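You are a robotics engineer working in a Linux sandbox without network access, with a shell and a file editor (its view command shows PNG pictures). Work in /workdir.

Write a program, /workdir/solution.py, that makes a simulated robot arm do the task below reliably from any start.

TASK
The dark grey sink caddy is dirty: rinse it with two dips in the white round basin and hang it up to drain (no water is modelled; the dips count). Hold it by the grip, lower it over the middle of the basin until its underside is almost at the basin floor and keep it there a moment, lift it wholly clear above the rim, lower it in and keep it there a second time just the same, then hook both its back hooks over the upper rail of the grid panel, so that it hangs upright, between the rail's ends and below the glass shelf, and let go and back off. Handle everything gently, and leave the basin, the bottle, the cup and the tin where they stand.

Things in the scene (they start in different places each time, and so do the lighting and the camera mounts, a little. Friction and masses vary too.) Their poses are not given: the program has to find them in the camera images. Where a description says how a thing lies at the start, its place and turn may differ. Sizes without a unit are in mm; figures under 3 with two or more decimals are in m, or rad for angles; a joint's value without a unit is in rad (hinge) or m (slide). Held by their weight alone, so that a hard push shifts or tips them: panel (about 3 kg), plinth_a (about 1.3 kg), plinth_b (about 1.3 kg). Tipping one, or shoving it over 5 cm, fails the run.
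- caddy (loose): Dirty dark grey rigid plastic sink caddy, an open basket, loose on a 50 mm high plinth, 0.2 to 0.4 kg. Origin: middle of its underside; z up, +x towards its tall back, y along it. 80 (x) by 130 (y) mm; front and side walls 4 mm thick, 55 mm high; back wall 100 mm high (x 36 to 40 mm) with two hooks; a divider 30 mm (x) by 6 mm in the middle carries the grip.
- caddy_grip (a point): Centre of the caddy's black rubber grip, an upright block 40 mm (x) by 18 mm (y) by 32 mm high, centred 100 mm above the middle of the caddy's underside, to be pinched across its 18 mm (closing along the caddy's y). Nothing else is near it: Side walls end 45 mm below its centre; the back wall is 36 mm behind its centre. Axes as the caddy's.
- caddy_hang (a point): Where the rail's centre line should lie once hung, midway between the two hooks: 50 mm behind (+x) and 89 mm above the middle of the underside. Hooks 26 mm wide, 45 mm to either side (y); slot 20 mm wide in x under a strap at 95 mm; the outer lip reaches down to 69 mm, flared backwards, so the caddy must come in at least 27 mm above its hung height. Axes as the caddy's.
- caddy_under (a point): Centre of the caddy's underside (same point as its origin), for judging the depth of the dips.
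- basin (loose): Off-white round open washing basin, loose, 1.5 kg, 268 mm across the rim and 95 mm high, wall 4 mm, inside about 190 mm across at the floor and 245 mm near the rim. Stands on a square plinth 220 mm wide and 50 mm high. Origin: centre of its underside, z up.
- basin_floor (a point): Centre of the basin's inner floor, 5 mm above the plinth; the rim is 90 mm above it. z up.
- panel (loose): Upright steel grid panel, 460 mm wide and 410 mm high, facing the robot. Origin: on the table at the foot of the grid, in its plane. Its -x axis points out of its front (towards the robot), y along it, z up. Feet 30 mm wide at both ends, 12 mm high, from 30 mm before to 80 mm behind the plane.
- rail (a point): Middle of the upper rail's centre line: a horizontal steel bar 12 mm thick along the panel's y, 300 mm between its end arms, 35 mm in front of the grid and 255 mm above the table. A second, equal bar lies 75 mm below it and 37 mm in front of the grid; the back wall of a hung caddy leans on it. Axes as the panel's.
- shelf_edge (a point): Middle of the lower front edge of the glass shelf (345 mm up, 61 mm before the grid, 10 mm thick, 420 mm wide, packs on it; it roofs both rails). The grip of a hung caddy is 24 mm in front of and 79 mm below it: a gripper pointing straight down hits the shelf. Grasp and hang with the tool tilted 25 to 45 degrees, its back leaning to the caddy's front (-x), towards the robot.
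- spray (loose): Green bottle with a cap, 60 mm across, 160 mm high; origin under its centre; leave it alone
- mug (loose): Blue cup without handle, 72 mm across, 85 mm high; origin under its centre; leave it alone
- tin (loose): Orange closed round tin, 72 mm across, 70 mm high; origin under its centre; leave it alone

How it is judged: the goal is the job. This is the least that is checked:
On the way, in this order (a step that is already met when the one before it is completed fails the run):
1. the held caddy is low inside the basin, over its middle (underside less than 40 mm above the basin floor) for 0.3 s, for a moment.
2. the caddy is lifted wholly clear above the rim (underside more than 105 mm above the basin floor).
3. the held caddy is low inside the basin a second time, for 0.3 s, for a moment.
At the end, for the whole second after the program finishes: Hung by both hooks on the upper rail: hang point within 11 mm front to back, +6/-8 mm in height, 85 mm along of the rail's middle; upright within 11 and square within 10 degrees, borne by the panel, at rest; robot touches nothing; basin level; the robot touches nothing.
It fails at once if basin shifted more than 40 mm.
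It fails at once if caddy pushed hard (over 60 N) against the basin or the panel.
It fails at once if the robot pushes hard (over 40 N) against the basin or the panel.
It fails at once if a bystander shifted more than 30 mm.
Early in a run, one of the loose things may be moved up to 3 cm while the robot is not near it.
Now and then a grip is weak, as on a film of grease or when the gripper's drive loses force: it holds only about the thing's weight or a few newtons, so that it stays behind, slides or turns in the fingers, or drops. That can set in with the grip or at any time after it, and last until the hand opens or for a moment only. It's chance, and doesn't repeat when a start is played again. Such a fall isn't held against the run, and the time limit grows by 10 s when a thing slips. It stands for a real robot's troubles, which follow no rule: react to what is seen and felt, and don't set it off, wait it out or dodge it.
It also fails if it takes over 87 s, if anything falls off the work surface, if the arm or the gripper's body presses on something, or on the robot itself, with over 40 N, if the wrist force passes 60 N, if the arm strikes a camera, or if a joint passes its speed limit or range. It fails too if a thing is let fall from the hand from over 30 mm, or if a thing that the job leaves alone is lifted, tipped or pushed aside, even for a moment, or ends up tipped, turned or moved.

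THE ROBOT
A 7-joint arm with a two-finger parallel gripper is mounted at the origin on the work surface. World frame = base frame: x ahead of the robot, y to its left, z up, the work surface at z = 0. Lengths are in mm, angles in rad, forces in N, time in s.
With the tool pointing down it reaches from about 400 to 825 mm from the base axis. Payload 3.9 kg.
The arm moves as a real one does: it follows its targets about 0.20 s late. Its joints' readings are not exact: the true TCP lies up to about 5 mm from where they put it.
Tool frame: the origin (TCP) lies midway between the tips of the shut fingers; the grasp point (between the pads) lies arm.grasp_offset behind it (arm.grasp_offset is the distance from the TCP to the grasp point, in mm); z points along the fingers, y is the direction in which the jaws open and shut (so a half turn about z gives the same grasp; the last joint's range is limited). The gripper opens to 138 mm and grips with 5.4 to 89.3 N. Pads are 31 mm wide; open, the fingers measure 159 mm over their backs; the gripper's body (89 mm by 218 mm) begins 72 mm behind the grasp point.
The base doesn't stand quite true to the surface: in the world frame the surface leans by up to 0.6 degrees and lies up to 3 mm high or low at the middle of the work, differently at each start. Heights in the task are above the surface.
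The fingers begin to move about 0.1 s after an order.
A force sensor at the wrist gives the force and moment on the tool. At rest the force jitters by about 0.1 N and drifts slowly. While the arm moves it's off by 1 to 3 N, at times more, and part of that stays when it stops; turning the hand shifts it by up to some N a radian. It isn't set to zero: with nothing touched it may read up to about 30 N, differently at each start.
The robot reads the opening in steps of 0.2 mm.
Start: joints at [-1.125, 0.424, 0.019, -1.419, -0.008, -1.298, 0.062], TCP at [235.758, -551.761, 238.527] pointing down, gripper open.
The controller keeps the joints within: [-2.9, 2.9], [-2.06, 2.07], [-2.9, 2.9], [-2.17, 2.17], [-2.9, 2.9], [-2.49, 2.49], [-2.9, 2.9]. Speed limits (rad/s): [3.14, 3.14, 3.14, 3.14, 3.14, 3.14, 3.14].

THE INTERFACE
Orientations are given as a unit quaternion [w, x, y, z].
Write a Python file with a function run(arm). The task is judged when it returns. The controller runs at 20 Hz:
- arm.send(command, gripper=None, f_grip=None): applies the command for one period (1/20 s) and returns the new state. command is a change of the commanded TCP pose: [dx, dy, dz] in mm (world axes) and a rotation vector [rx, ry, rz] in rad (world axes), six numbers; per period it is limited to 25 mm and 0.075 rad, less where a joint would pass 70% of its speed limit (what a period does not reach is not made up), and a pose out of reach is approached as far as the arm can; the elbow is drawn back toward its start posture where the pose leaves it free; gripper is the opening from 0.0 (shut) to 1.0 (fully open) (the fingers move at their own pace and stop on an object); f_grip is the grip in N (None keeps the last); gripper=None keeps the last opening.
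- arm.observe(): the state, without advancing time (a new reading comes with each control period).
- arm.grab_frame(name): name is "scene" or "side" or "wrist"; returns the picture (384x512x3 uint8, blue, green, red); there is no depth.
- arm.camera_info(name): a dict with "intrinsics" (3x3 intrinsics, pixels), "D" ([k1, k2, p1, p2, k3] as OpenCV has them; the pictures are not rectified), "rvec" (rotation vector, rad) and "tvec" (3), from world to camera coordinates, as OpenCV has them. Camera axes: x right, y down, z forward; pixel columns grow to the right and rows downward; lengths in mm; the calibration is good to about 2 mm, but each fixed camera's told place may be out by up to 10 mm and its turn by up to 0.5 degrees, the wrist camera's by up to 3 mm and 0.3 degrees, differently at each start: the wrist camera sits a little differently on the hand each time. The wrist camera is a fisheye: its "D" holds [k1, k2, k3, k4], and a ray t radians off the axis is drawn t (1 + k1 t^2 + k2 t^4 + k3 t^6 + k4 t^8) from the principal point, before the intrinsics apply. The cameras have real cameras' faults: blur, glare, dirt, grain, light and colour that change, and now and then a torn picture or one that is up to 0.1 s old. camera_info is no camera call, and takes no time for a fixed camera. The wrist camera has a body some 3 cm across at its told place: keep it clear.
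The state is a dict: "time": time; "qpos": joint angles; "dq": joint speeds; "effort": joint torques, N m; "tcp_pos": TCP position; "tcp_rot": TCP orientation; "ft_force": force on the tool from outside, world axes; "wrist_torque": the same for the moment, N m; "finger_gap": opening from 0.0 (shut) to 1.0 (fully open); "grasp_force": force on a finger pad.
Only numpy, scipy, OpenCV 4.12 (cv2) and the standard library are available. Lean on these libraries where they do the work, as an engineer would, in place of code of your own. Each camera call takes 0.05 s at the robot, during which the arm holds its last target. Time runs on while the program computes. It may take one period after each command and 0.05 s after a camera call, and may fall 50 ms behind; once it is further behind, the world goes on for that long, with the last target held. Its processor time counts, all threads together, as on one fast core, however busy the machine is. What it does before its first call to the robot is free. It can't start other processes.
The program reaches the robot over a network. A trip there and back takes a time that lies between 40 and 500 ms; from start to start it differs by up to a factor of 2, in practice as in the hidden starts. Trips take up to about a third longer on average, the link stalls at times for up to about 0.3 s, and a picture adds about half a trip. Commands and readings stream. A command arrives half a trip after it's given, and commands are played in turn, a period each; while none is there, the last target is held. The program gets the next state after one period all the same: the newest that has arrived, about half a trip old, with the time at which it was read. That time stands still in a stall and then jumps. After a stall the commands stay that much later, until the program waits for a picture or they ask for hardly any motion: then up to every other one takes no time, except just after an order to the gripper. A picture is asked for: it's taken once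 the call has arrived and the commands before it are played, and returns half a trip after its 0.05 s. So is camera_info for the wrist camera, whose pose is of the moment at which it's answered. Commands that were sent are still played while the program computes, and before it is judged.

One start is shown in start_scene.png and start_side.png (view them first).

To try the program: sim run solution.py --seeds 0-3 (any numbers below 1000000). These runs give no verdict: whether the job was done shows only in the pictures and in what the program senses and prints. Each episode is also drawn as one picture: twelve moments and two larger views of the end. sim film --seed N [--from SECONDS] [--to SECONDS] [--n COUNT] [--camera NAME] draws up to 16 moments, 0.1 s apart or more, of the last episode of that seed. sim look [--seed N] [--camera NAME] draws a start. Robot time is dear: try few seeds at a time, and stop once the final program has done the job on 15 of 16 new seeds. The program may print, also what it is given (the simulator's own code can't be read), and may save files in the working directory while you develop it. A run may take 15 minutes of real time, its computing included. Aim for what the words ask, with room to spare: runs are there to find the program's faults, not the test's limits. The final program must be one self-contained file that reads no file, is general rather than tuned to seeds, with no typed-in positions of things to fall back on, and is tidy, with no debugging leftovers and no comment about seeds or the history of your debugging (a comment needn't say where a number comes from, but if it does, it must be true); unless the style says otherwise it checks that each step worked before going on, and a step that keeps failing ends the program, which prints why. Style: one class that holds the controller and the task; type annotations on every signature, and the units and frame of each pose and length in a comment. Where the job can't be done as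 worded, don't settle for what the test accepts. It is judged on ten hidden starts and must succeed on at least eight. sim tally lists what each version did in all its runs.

View /workdir/start_scene.png

View /workdir/start_side.png

```bash
cd /workdir; ls -la; sim --help; sim run --help; sim look --help; sim film --help; nproc; python3 -V
```

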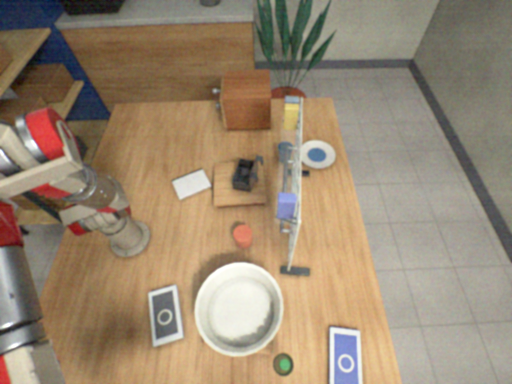

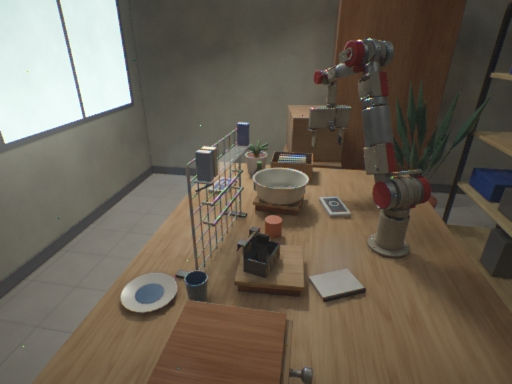

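```text
total 512
drwxr-xr-x  3 agent agent   4096 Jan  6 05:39 .
drwxr-xr-x 23 root  root    4096 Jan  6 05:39 ..
drwxr-xr-x  2 agent agent   4096 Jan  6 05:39 pics
-rw-r--r--  1 agent agent 271821 Jan  1  1970 start_scene.png
-rw-r--r--  1 agent agent 235210 Jan  1  1970 start_side.png
usage: sim [-h] {run,look,film,tally} ...

positional arguments:
  {run,look,film,tally}

options:
  -h, --help            show this help message and exit
usage: sim run [-h] [--seeds SEEDS] [--film] program

positional arguments:
  program

options:
  -h, --help     show this help message and exit
  --seeds SEEDS
  --film
usage: sim look [-h] [--seed SEED] [--camera CAMERA]

options:
  -h, --help       show this help message and exit
  --seed SEED
  --camera CAMERA
usage: sim film [-h] [--seed SEED] [--from START] [--to STOP] [--n N]
                [--camera CAMERA]

options:
  -h, --help       show this help message and exit
  --seed SEED
  --from START
  --to STOP
  --n N
  --camera CAMERA
4
Python 3.13.15
```

```bash
cd /workdir; for s in 0 1 2; do for c in scene side wrist; do sim look --seed $s --camera $c; done; done; ls pics; python3 -c "import cv2,scipy,numpy;print(cv2.__version__,scipy.__version__,numpy.__version__)"; pip list 2>/dev/null
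```

```text
picture: /workdir/pics/look_1.png
picture: /workdir/pics/look_2.png
picture: /workdir/pics/look_3.png
picture: /workdir/pics/look_4.png
picture: /workdir/pics/look_5.png
picture: /workdir/pics/look_6.png
picture: /workdir/pics/look_7.png
picture: /workdir/pics/look_8.png
picture: /workdir/pics/look_9.png
look_1.png
look_2.png
look_3.png
look_4.png
look_5.png
look_6.png
look_7.png
look_8.png
look_9.png
4.12.0 1.16.1 2.3.5
```

```bash
cd /workdir; python3 -c "
import cv2,numpy as np
ims=[cv2.imread(f'pics/look_{i}.png') for i in range(1,10)]
print([i.shape for i in ims])
cv2.imwrite('m.png',np.vstack([np.hstack(ims[i:i+3]) for i in (0,3,6)]))"
```

View /workdir/m.png

```text
[(384, 512, 3), (384, 512, 3), (384, 512, 3), (384, 512, 3), (384, 512, 3), (384, 512, 3), (384, 512, 3), (384, 512, 3), (384, 512, 3)]
```

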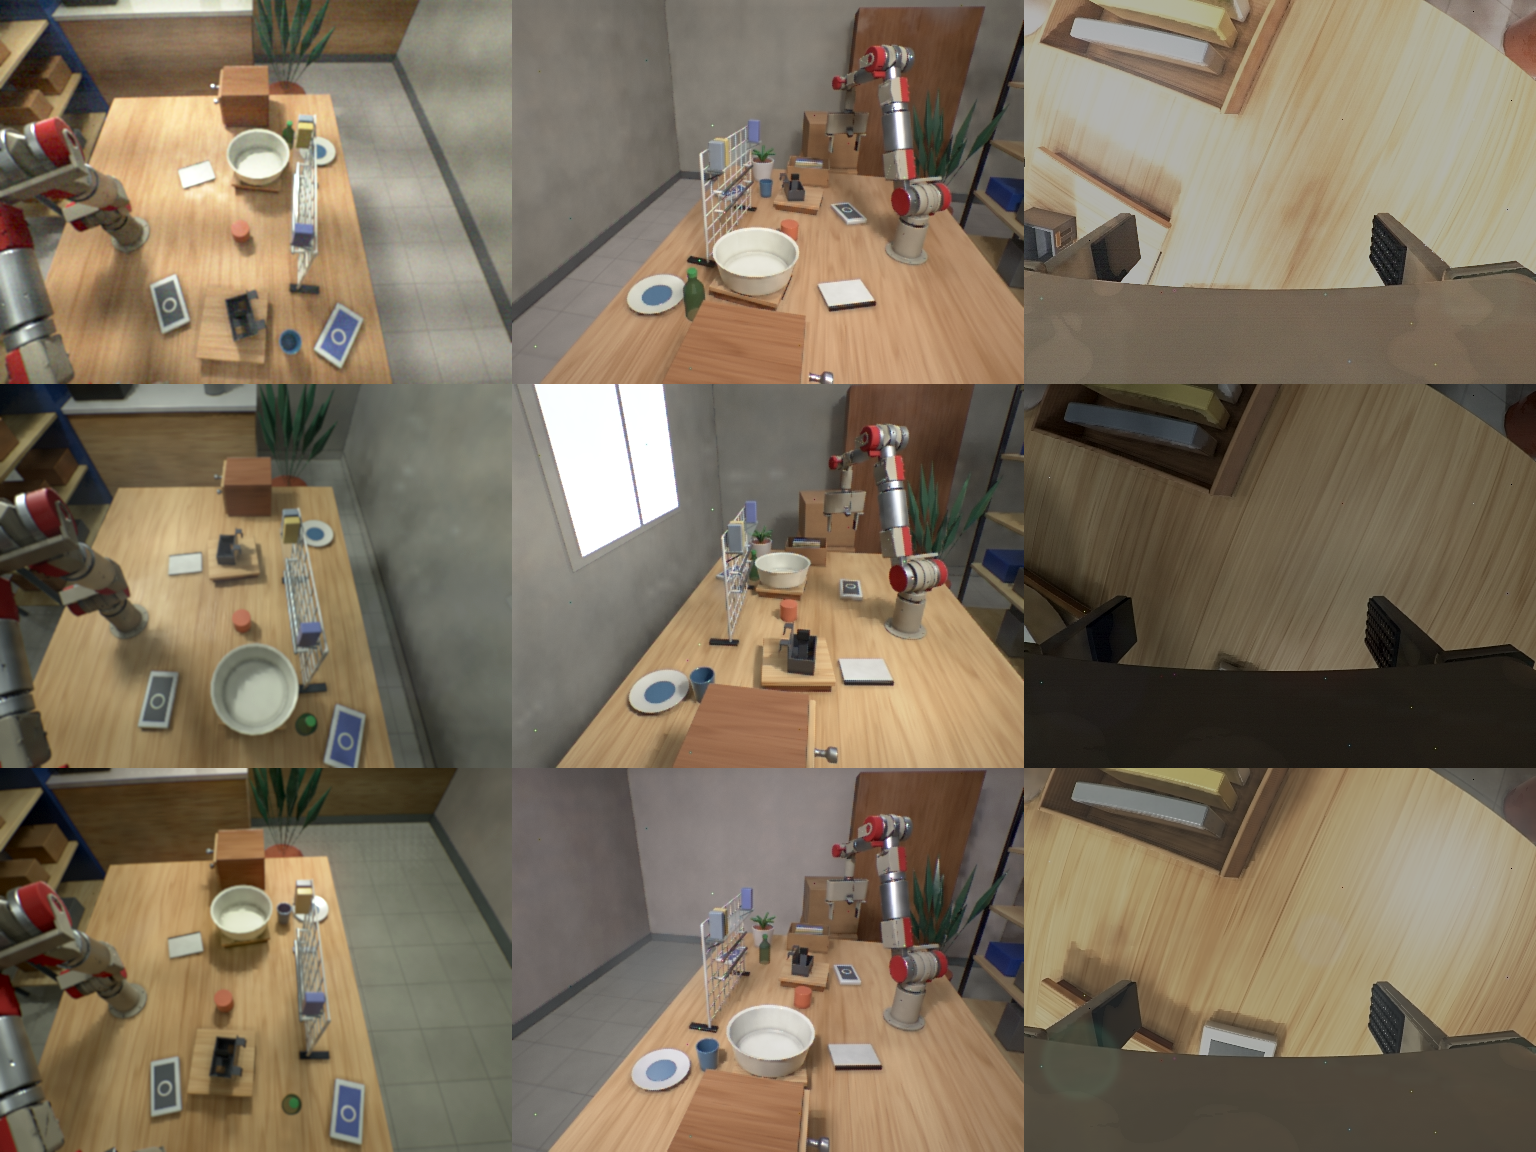

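```bash
cd /workdir; mkdir -p d; cat > probe.py <<'E'
import numpy as np, cv2, pickle, time
def run(arm):
    np.set_printoptions(precision=4,suppress=True,linewidth=150)
    s=arm.observe(); print(s); print(arm.grasp_offset, [a for a in dir(arm) if a[0]!='_'])
    for n in ('scene','side','wrist'):
        ci=arm.camera_info(n); print(n,ci, arm.observe()['time'])
        R=cv2.Rodrigues(np.array(ci['rvec'],float))[0]; print(R, -R.T@np.array(ci['tvec']).ravel())
        im=arm.grab_frame(n); print(arm.observe()['time'])
    for i in range(10):
        s=arm.send([0,0,5,0,0,0]); print(s['time'],s['tcp_pos'],s['ft_force'])
    for i in range(20):
        s=arm.send([0,0,0,0,0,0]); print(s['time'],s['tcp_pos'],s['ft_force'])
E
sim run probe.py --seeds 0
```

```text
seed 0: ran (4.09 s)
  peaks (forces smoothed over 0.04 s; joint_speed as a share of its limit): {'wrist_N': 1.38, 'joint_speed': 0.07}
  printed:
    {'time': 0.0, 'qpos': array([-1.1208,  0.4338,  0.0262, -1.4204, -0.0035, -1.294 ,  0.0592]), 'dq': array([-0.0039, -0.013 , -0.0045,  0.0111, -0.0006,  0.0081,  0.0016]), 'effort': array([ -0.0878, -28.1269,  -1.0937,  20.362 ,  -0.8671,  -0.1026,   0.0136]), 'tcp_pos': array([ 243.6212, -549.5808,  232.0436]), 'tcp_rot': array([-0.0049,  0.8377, -0.546 , -0.0009]), 'ft_force': array([  4.8596,   9.1792, -15.3649]), 'wrist_torque': array([ 0.2885, -0.0172,  0.0799]), 'grasp_force': 0.0, 'finger_gap': 1.0005451373746184}
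    11.5 ['MotionError', 'camera_info', 'grab_frame', 'grasp_offset', 'observe', 'send']
    scene {'intrinsics': array([[267.2   ,   0.    , 264.4143],
           [  0.    , 267.2   , 198.3571],
           [  0.    ,   0.    ,   1.    ]]), 'D': array([-0.0295,  0.    ,  0.    ,  0.    ,  0.    ]), 'rvec': array([ 2.6035, -0.0383,  0.0035]), 'tvec': array([-550.0881,  155.5503, 1110.8531])} 0.0
    [[ 0.9996 -0.028  -0.005 ]
     [-0.0267 -0.8584 -0.5122]
     [ 0.0101  0.5122 -0.8588]] [ 542.8434 -450.8175 1030.9569]
    0.2417
    side {'intrinsics': array([[314.928,   0.   , 248.756],
           [  0.   , 314.112, 193.3  ],
           [  0.   ,   0.   ,   1.   ]]), 'D': array([-0.0514,  0.0538, -0.0002,  0.0007, -0.0175]), 'rvec': array([ 0.2612, -2.5634,  1.6422]), 'tvec': array([ 560.1564,  226.9606, 1212.521 ])} 0.2417
    [[-0.9817 -0.1894  0.0196]
     [-0.097   0.4087 -0.9075]
     [ 0.1638 -0.8928 -0.4196]] [ 373.2677 1095.8307  703.7894]
    0.5583
    wrist {'intrinsics': array([[335.44,   0.  , 255.5 ],
           [  0.  , 335.2 , 191.5 ],
           [  0.  ,   0.  ,   1.  ]]), 'D': array([-0.012,  0.   ,  0.   ,  0.   ]), 'rvec': array([-0.6354,  3.0126,  0.3586]), 'tvec': array([-14.6294, 554.0646, 555.3967])} 0.75
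    [[-0.9151 -0.4031 -0.0067]
     [-0.3934  0.8892  0.2334]
     [-0.0881  0.2162 -0.9724]] [ 253.5264 -618.6702  410.6564]
    1.0833
    1.1333 [ 243.7763 -549.849   232.2331] [  4.9925   9.3098 -15.8081]
    1.1667 [ 243.7721 -549.8268  232.2164] [  4.8487   9.3748 -16.063 ]
    1.2333 [ 243.7726 -549.8298  232.1986] [  4.7803   9.0763 -16.1417]
    1.2833 [ 243.784  -549.8361  232.2255] [  5.0456   9.0728 -15.728 ]
    1.3167 [ 243.7802 -549.829   232.1988] [  4.7993   9.175  -16.018 ]
    1.3917 [ 243.8205 -549.9202  232.8418] [  4.6176   9.4984 -16.8353]
    1.4417 [ 243.7947 -549.8961  234.4571] [  4.8796   9.0219 -16.5199]
    1.4833 [ 243.441  -549.8349  236.5567] [  5.2518   9.5898 -16.7681]
    1.5333 [ 242.2698 -550.0215  240.6641] [  4.0758  10.0033 -16.8474]
    1.5917 [ 240.9919 -550.6773  246.9336] [  4.4259   9.976  -15.6671]
    1.6333 [ 240.2547 -551.0083  251.6687] [  4.9424   9.2561 -15.0718]
    1.6833 [ 239.3699 -551.2939  257.2253] [  4.344    9.5738 -16.0603]
    1.7333 [ 238.4589 -551.4912  262.623 ] [  5.286    9.9251 -16.2031]
    1.7917 [ 237.4752 -551.6952  268.8238] [  4.1279   9.8458 -16.3696]
    1.8333 [ 236.825  -551.8503  273.219 ] [  4.7419   9.5784 -16.0433]
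    1.8917 [ 236.0238 -552.2165  278.9773] [  5.5366   9.5824 -15.157 ]
    1.9333 [ 235.5534 -552.4163  282.175 ] [  5.3756   9.5039 -14.9002]
    1.9833 [ 235.1762 -552.4078  284.6772] [  4.9663   9.3092 -15.5177]
    2.025 [ 234.948  -552.3101  285.9276] [  4.8305   9.9189 -16.0701]
    2.0917 [ 234.6419 -552.1935  287.0718] [  4.7403   9.4127 -16.3496]
    2.1333 [ 234.512  -552.1489  287.4753] [  4.6281   9.5799 -16.2394]
    2.1917 [ 234.4142 -552.129   287.8475] [  4.4868   9.487  -16.5629]
    2.2333 [ 234.3613 -552.1173  288.0209] [  4.5078   9.8264 -16.4293]
    2.2667 [ 234.3444 -552.1252  288.1213] [  4.4862   9.4974 -16.1113]
    2.3417 [ 234.5498 -552.0888  288.2697] [  4.7059   9.6658 -16.3427]
    2.3833 [ 234.865  -551.9927  288.3072] [  4.5485   9.4163 -16.6967]
    2.425 [ 235.1446 -551.9001  288.3421] [  4.4812   9.5912 -16.4923]
    2.475 [ 235.3774 -551.8281  288.3833] [  4.6044   9.4495 -16.5549]
    2.5417 [ 235.484  -551.8081  288.4209] [  4.3326   9.3468 -16.4216]
    2.5833 [ 235.586  -551.7764  288.4498] [  4.9043   9.5377 -16.3142]
seed 0 drawn, picture: /workdir/pics/film_1_0.png
1 run
```

```bash
cd /workdir; cat > t.py <<'E'
import numpy as np,cv2
K=np.array([[267.2,0,264.4143],[0,267.2,198.3571],[0,0,1]]);R=cv2.Rodrigues(np.array([2.6035,-.0383,.0035]))[0];t=np.array([-550.0881,155.5503,1110.8531]);C=-R.T@t
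def bp(u,v,z):
    n=cv2.undistortPoints(np.array([[[u,v]]],float),K,np.array([-.0295,0,0,0,0]))[0,0];d=R.T@np.r_[n,1];return (C+d*(z-C[2])/d[2]).round()
for a in [(243,315,100),(258,155,145),(305,289,10),(240,230,70),(303,232,400),(305,130,400),(290,340,85),(128,236,0),(245,95,100),(110,97,0),(332,95,0),(392,383,0)]:print(a,bp(*a))
E
python3 t.py; python3 -c "
import cv2,numpy as np
a=cv2.imread('pics/look_2.png')[100:330,150:400];b=cv2.imread('start_side.png')[100:330,130:380]
cv2.imwrite('m.png',cv2.resize(np.hstack([a,b]),None,fx=3.5,fy=3.5,interpolation=cv2.INTER_CUBIC))"
```

View /workdir/m.png

```text
(243, 315, 100) [ 472. -333.  100.]
(258, 155, 145) [532. 294. 145.]
(305, 289, 10) [ 694. -238.   10.]
(240, 230, 70) [454. -19.  70.]
(303, 232, 400) [ 646. -178.  400.]
(305, 130, 400) [689. 180. 400.]
(290, 340, 85) [ 620. -409.   85.]
(128, 236, 0) [-21.  -2.   0.]
(245, 95, 100) [469. 746. 100.]
(110, 97, 0) [-343.  894.    0.]
(332, 95, 0) [972. 859.   0.]
(392, 383, 0) [ 947. -542.    0.]
```

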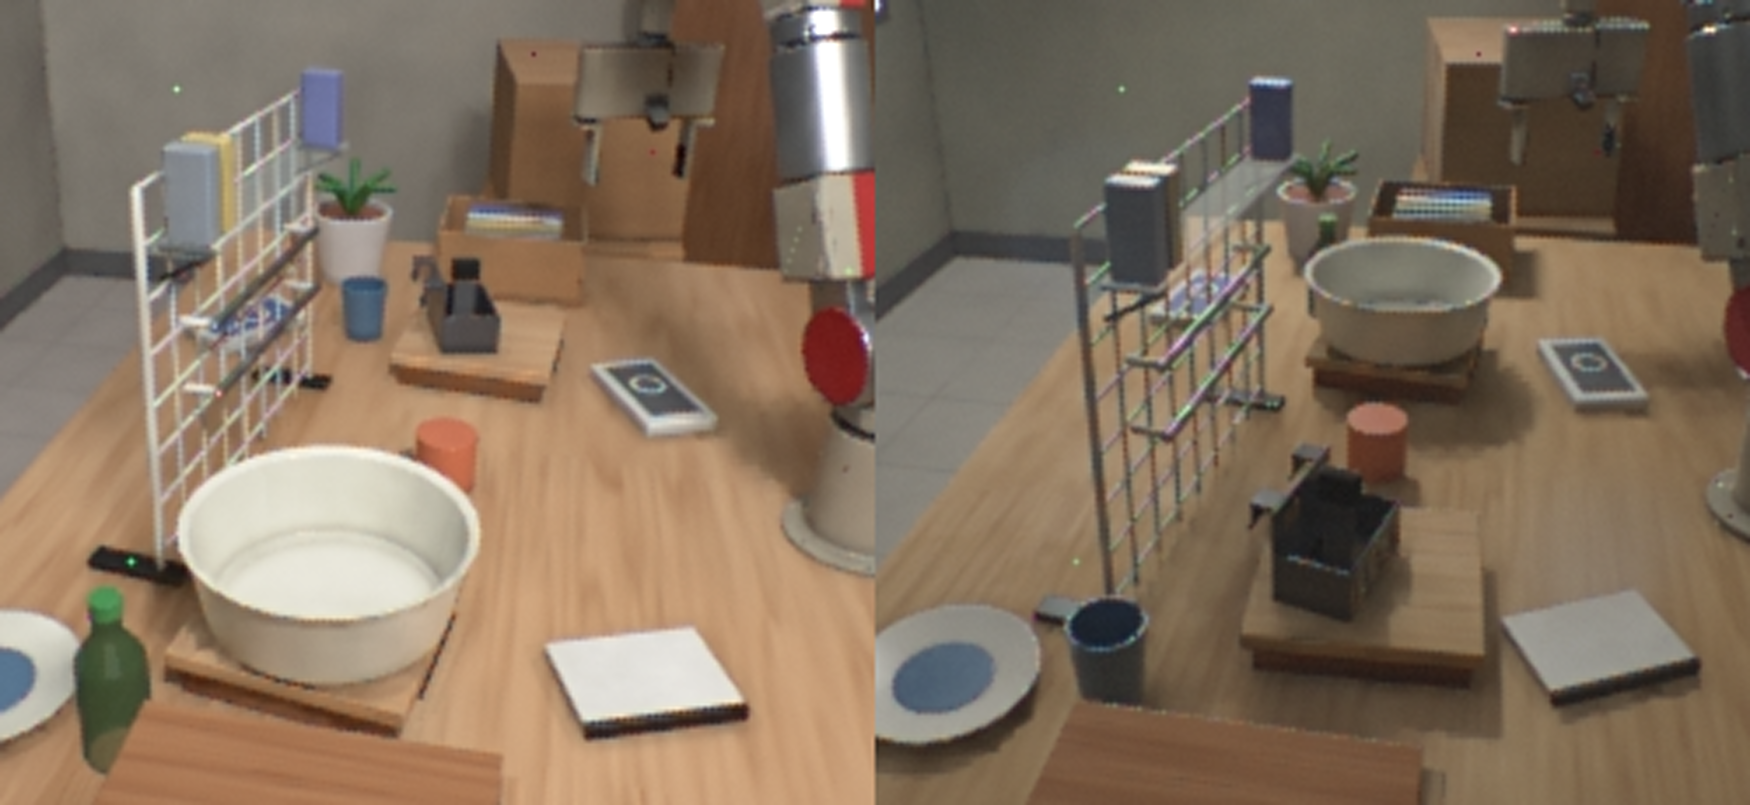

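```bash
cd /workdir; cat > probe.py <<'E'
import numpy as np, cv2, pickle, time
from scipy.spatial.transform import Rotation as Ro
def tool(yaw,tilt):
    return Ro.from_euler('z',yaw,degrees=True)*Ro.from_euler('y',-tilt,degrees=True)*Ro.from_euler('x',180,degrees=True)
def run(arm):
    np.set_printoptions(precision=2,suppress=True,linewidth=150)
    s=arm.observe(); log=[]; shots=[]
    st=dict(p=np.array([235.758,-551.761,238.527]),R=Ro.from_quat(s['tcp_rot'],scalar_first=True))
    def send(c):
        s=arm.send(c); log.append((st['p'].copy(),st['R'].as_quat(),s)); return s
    def move(p,R,v=300,w=1.0):
        p0,R0=st['p'].copy(),st['R']; p=np.array(p,float); rv=(R*R0.inv()).as_rotvec()
        n=int(max(np.linalg.norm(p-p0)/v,np.linalg.norm(rv)/w,.3)*1.5*20)+1
        for i in range(1,n+1):
            a=i/n; a=a*a*(3-2*a); pn=p0+(p-p0)*a; Rn=Ro.from_rotvec(rv*a)*R0
            c=np.r_[pn-st['p'],(Rn*st['R'].inv()).as_rotvec()]; st['p']=pn; st['R']=Rn; send(c)
        for i in range(14): s=send(np.zeros(6))
        print(round(s['time'],2),p,s['tcp_pos']-p,np.degrees((Ro.from_quat(s['tcp_rot'],scalar_first=True)*R.inv()).as_rotvec()),s['qpos'],s['ft_force'])
    def shot(n):
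        im=arm.grab_frame(n); ci=arm.camera_info(n); s=send(np.zeros(6)); shots.append((n,im,ci,s))
    shot('scene');shot('side')
    for p,y,t in [((400,-400,350),-35,10),((410,-333,260),0,35),((450,-150,330),10,45),((480,0,280),0,60),((560,0,270),0,38),((450,120,330),-10,45),((470,290,330),10,20),((530,294,260),0,35)]:
        move(p,tool(y,t)); shot('wrist')
    shot('scene');shot('side')
    pickle.dump((log,shots),open('d/p1.pkl','wb'))
E
sim run probe.py --seeds 0; python3 -c "
import pickle,cv2,numpy as np
log,sh=pickle.load(open('d/p1.pkl','rb'))
ims=[s[1] for s in sh[2:]]
cv2.imwrite('m.png',np.vstack([np.hstack(ims[i:i+3]) for i in (0,3,6)]))"
```

View /workdir/m.png

```text
seed 0: ran (20.37 s)
  peaks (forces smoothed over 0.04 s; joint_speed as a share of its limit): {'wrist_N': 4.3, 'joint_speed': 0.69}
  printed:
    2.62 [ 400. -400.  350.] [-0.72 -0.23 -0.59] [-0.54 -0.   -0.68] [-0.84  0.18  0.13 -1.49 -0.02 -1.29 -0.09] [  2.52   8.73 -16.82]
    5.05 [ 410. -333.  260.] [-0.48 -1.49  1.13] [-0.19 -0.36 -0.73] [-0.95  0.07  0.01 -1.94  0.66 -0.85 -1.3 ] [  0.37   7.1  -18.24]
    7.33 [ 450. -150.  330.] [ 0.28  0.86 -0.23] [ 0.39 -0.4  -0.78] [-0.68 -0.19  0.01 -2.08  0.8  -0.83 -1.26] [  0.85   6.83 -19.09]
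    9.45 [480.   0. 280.] [ 22.24 -84.83  40.55] [1.14 6.92 4.01] [ 0.32 -0.18 -0.52 -2.17  0.63 -0.3  -0.83] [  1.48   7.27 -19.03]
    11.34 [560.   0. 270.] [ 21.72 -80.8   37.82] [2.72 7.01 3.59] [ 0.11  0.12 -0.32 -1.77  0.31 -0.77 -0.41] [  0.01   7.33 -18.19]
    13.53 [450. 120. 330.] [ 22.88 -91.48  40.43] [3.54 6.37 2.78] [ 0.19 -0.28  0.07 -2.07 -0.28 -0.73  0.56] [  1.03   6.54 -18.03]
    15.7 [470. 290. 330.] [ 21.51 -81.91  39.  ] [2.16 7.48 2.81] [ 0.37  0.08  0.1  -1.57 -0.   -1.26  0.25] [ -0.4    6.61 -16.52]
    17.47 [530. 294. 260.] [ 22.45 -81.09  41.73] [2.88 7.   3.43] [ 0.51  0.1   0.01 -1.82 -0.24 -0.77  0.61] [  0.18   6.48 -17.9 ]
seed 0 drawn, picture: /workdir/pics/film_2_0.png
1 run
```

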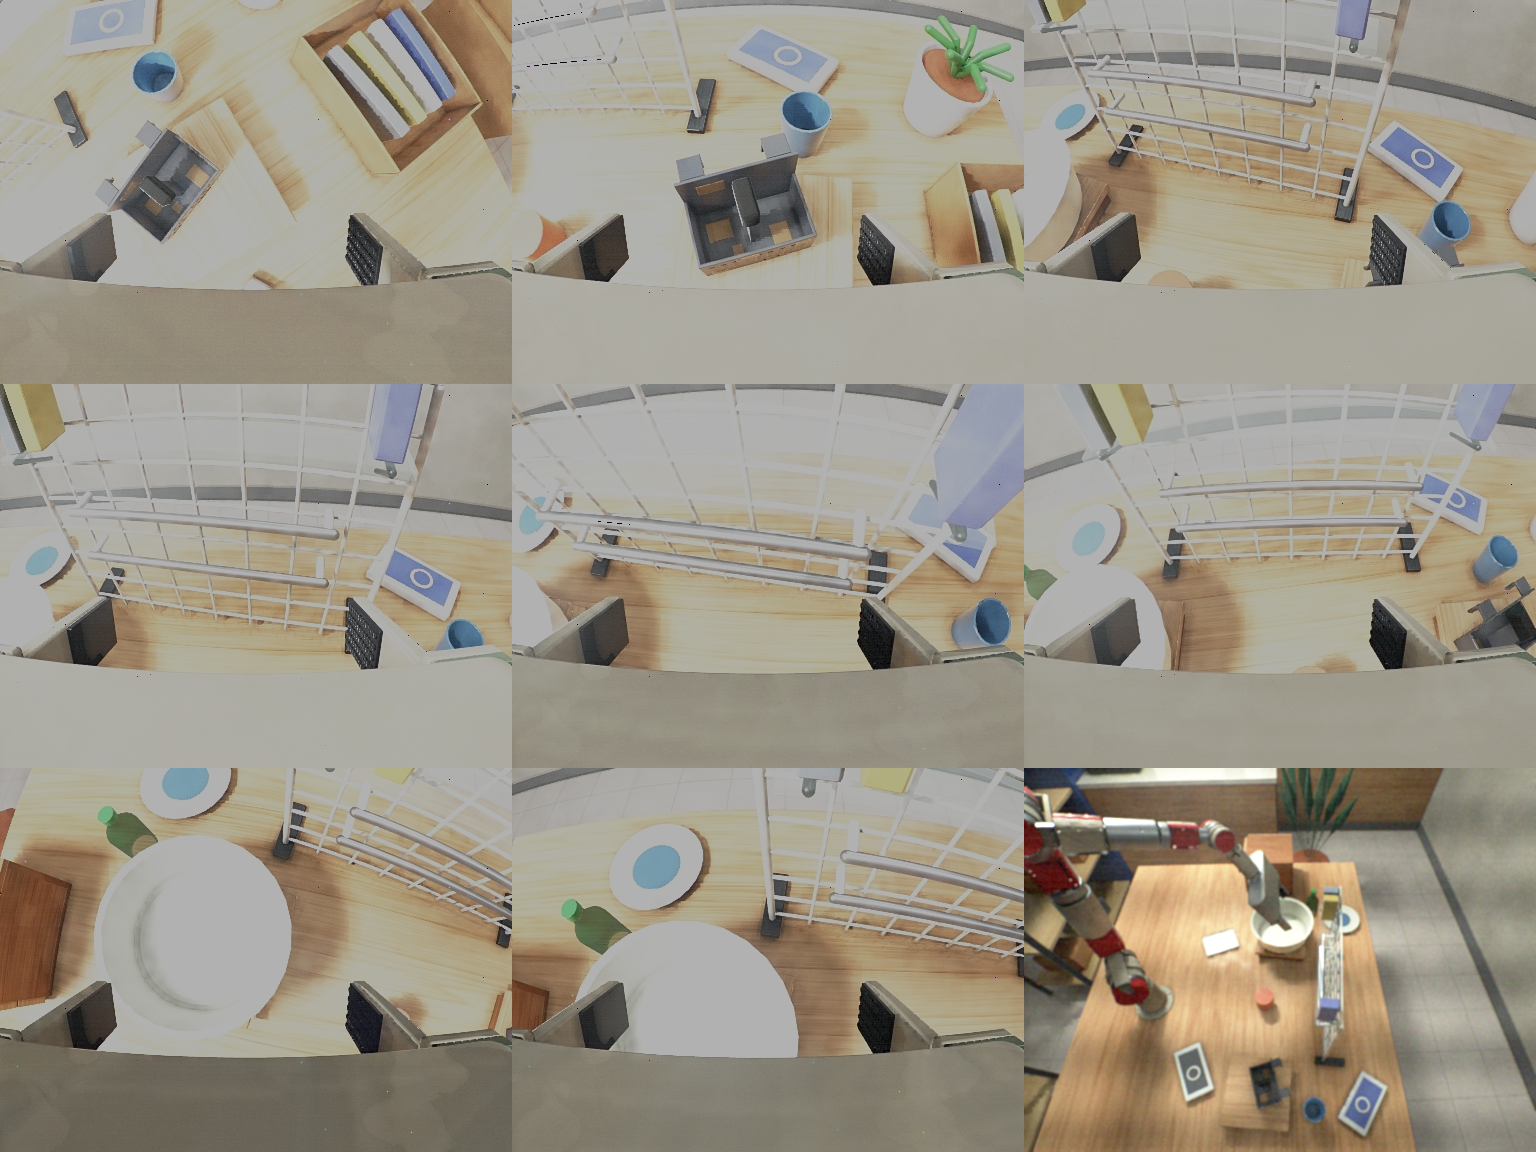

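```bash
cd /workdir; cat > kin.py <<'E'
import pickle,numpy as np,cv2
from scipy.spatial.transform import Rotation as Ro
from scipy.optimize import least_squares
np.set_printoptions(precision=3,suppress=True,linewidth=150)
log,sh=pickle.load(open('d/p1.pkl','rb'))
Q=np.array([l[2]['qpos'] for l in log]);P=np.array([l[2]['tcp_pos'] for l in log]);RR=Ro.from_quat([l[2]['tcp_rot'] for l in log],scalar_first=True)
import itertools
def rot(signs,Q):
    R=Ro.identity(len(Q));Rs=[]
    for i,s in enumerate(signs):
        ax=np.array([0,0,1.]) if i%2==0 else np.array([0,1.,0])
        R=R*Ro.from_rotvec(Q[:,i:i+1]*s*ax);Rs.append(R)
    return Rs
res=[]
for sg in itertools.product([1,-1],repeat=7):
    Rs=rot(sg,Q);E=Rs[-1].inv()*RR;m=E.mean();res.append(((E*m.inv()).magnitude().std()+(E*m.inv()).magnitude().mean(),sg,m.as_rotvec()))
res.sort(key=lambda a:a[0]);print(res[:3])
Rs=rot(res[0][1],Q)
A=np.concatenate([np.tile(np.eye(3),(len(Q),1,1))]+[r.as_matrix() for r in Rs],2).reshape(-1,24)
x=np.linalg.lstsq(A,P.ravel(),rcond=1e-5)[0];print(x.reshape(8,3),np.abs(A@x-P.ravel()).max())
for n,im,ci,s in sh:
    if n=='wrist':
        R=cv2.Rodrigues(ci['rvec'])[0];C=-R.T@ci['tvec'];T=Ro.from_quat(s['tcp_rot'],scalar_first=True).as_matrix()
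        print(T.T@(C-s['tcp_pos']),Ro.from_matrix(T.T@R.T).as_rotvec(degrees=True))
for l in log[:110:2]:print(round(l[2]['time'],2),l[0],l[2]['tcp_pos']-l[0],l[2]['ft_force'])
E
python3 kin.py
```

```text
[(np.float64(3.461800224251966e-16), (1, 1, 1, -1, 1, -1, 1), array([-0.   , -0.   ,  3.142])), (np.float64(0.401191069043639), (1, 1, 1, 1, 1, 1, 1), array([-1.571,  0.063,  2.72 ])), (np.float64(0.42974376471533327), (1, -1, 1, 1, -1, -1, -1), array([-2.936,  0.185,  0.695]))]
[[  0.     -0.    116.95 ]
 [  0.     32.8   116.95 ]
 [ -0.     32.8   250.95 ]
 [  0.    -28.52  250.95 ]
 [  0.    -28.52  203.06 ]
 [ -0.    -20.685 203.06 ]
 [ -0.    -20.685 171.42 ]
 [  0.     -0.    171.42 ]] 1.2505552149377763e-12
[  65.765   17.559 -178.969] [-10.337 -10.283  89.608]
[  65.742   17.587 -179.017] [-10.338 -10.281  89.61 ]
[  65.882   17.476 -179.214] [-10.326 -10.247  89.601]
[  65.767   17.573 -179.006] [-10.332 -10.281  89.616]
[  65.738   17.582 -178.617] [-10.358 -10.306  89.612]
[  65.773   17.664 -178.993] [-10.338 -10.279  89.626]
[  65.749   17.551 -178.993] [-10.334 -10.283  89.608]
[  65.766   17.576 -178.996] [-10.332 -10.285  89.624]
0.27 [ 235.758 -551.761  238.527] [ 8.034  1.915 -6.32 ] [  4.713   8.814 -15.987]
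0.72 [ 236.525 -551.052  239.048] [ 7.256  1.204 -6.795] [  4.663   9.06  -15.774]
0.82 [ 242.286 -545.729  242.957] [  1.481  -4.094 -10.762] [  4.494   8.852 -16.013]
0.93 [ 252.839 -535.978  250.12 ] [ -9.072 -13.843 -17.95 ] [  4.759   9.178 -16.111]
1.02 [ 267.177 -522.73   259.851] [-23.395 -27.119 -27.631] [  5.381   9.331 -16.083]
1.12 [ 284.29  -506.917  271.466] [-40.518 -42.678 -37.178] [  4.736   9.762 -17.731]
1.23 [ 303.168 -489.473  284.279] [-60.262 -59.085 -40.703] [  4.779   8.395 -15.225]
1.31 [ 322.804 -471.33   297.606] [-79.19  -69.873 -46.828] [ -0.098   8.054 -16.744]
1.42 [ 342.187 -453.42   310.762] [-79.446 -70.888 -49.475] [  3.202   8.669 -17.595]
1.52 [ 360.309 -436.675  323.061] [-69.615 -67.172 -49.625] [  3.898   9.478 -15.967]
1.62 [ 376.16  -422.028  333.819] [-61.458 -60.732 -47.558] [  6.851  12.619 -14.912]
1.73 [ 388.732 -410.412  342.352] [-58.383 -56.417 -43.073] [  3.372  10.397 -16.809]
1.83 [ 397.015 -402.758  347.974] [-48.674 -46.731 -35.184] [  2.746   9.702 -16.411]
1.93 [ 400. -400.  350.] [-36.89  -35.874 -26.573] [  4.33   10.034 -16.429]
2.02 [ 400. -400.  350.] [-23.189 -22.818 -16.99 ] [  3.735   9.863 -16.833]
2.12 [ 400. -400.  350.] [-13.146 -11.363 -10.518] [  2.005   9.926 -16.32 ]
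2.23 [ 400. -400.  350.] [-7.074 -3.858 -6.85 ] [  1.947   9.662 -16.07 ]
2.33 [ 400. -400.  350.] [-3.297 -0.214 -4.665] [  2.567   9.981 -16.801]
2.42 [ 400. -400.  350.] [-0.503  1.127 -2.866] [  2.728   9.581 -16.992]
2.52 [ 400. -400.  350.] [-0.424  0.456 -1.526] [  1.821   8.746 -16.809]
2.62 [ 400. -400.  350.] [-0.722 -0.229 -0.59 ] [  2.515   8.731 -16.816]
3.25 [ 400.055 -399.631  349.504] [-0.27  -0.159  1.869] [  2.604   8.954 -16.771]
3.36 [ 400.466 -396.878  345.806] [-0.689 -2.919  5.598] [  2.384   9.02  -16.963]
3.45 [ 401.212 -391.878  339.089] [-1.435 -7.9   12.308] [  2.391   9.13  -16.735]
3.54 [ 402.215 -385.159  330.065] [ -2.382 -14.302  21.061] [  1.784   9.693 -17.361]
3.65 [ 403.395 -377.252  319.443] [ -0.161 -23.728  30.394] [  2.836   7.627 -15.757]
3.75 [ 404.674 -368.683  307.933] [ -1.077 -27.974  35.098] [  2.143   8.77  -17.211]
3.86 [ 405.973 -359.983  296.246] [ -0.611 -30.373  39.473] [  2.346   8.774 -16.484]
3.95 [ 407.212 -351.679  285.091] [ -0.8   -32.222  42.541] [  1.706   9.016 -17.063]
4.06 [ 408.313 -344.3    275.179] [ -0.61  -30.772  41.348] [  1.663   8.211 -15.727]
4.15 [ 409.198 -338.375  267.22 ] [ -0.434 -28.703  39.138] [  1.352   7.793 -17.521]
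4.25 [ 409.786 -334.432  261.923] [ -0.144 -24.13   33.167] [  1.563   7.605 -16.741]
4.34 [ 410. -333.  260.] [ -1.318 -19.625  24.848] [ -0.397   7.368 -18.589]
4.46 [ 410. -333.  260.] [ -0.926 -12.134  13.881] [  1.503   8.022 -18.964]
4.55 [ 410. -333.  260.] [-0.578 -7.503  8.481] [  1.163   8.495 -18.919]
4.65 [ 410. -333.  260.] [-0.414 -4.678  5.479] [  0.667   7.544 -18.794]
4.75 [ 410. -333.  260.] [-0.209 -3.63   4.462] [  0.263   6.706 -17.888]
4.86 [ 410. -333.  260.] [ 0.249 -2.243  3.209] [  0.85    6.936 -18.629]
4.96 [ 410. -333.  260.] [-0.074 -1.574  1.919] [  0.669   7.474 -18.398]
5.05 [ 410. -333.  260.] [-0.476 -1.488  1.125] [  0.372   7.103 -18.239]
5.69 [ 410.29  -331.673  260.507] [-0.302 -1.392 -0.489] [  0.531   7.048 -18.159]
5.78 [ 412.43  -321.883  264.252] [ -2.435 -11.148  -4.249] [  0.637   6.992 -18.191]
5.88 [ 416.25  -304.406  270.938] [ -6.235 -28.607 -10.936] [  0.651   7.017 -18.117]
5.99 [ 421.27  -281.44   279.722] [-10.906 -50.861 -19.871] [  1.152   7.342 -17.617]
6.08 [ 427.01  -255.179  289.767] [-16.63  -74.111 -30.834] [  1.066   7.538 -19.112]
6.18 [ 432.99  -227.821  300.233] [-23.789 -95.392 -36.633] [  0.769   5.521 -18.008]
6.28 [ 438.73  -201.56   310.278] [ -28.774 -108.271  -39.165] [ -2.977   3.953 -18.574]
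6.39 [ 443.75  -178.594  319.062] [ -23.865 -102.006  -37.611] [  0.867   6.597 -18.888]
6.47 [ 447.57  -161.117  325.748] [-21.403 -96.637 -35.905] [  0.069   7.286 -18.105]
6.58 [ 449.71  -151.327  329.493] [-16.56  -76.605 -28.63 ] [ -0.265   6.111 -18.712]
6.68 [ 450. -150.  330.] [-11.176 -51.172 -19.627] [  2.606   7.128 -17.746]
6.79 [ 450. -150.  330.] [ -5.532 -26.701 -10.783] [  0.521   6.913 -18.696]
6.88 [ 450. -150.  330.] [ -1.691 -11.498  -5.685] [  2.611   9.473 -16.942]
6.98 [ 450. -150.  330.] [-0.008 -3.126 -2.253] [  0.703   6.887 -18.373]
7.08 [ 450. -150.  330.] [ 0.833  0.844 -1.069] [  0.93    7.236 -18.849]
```

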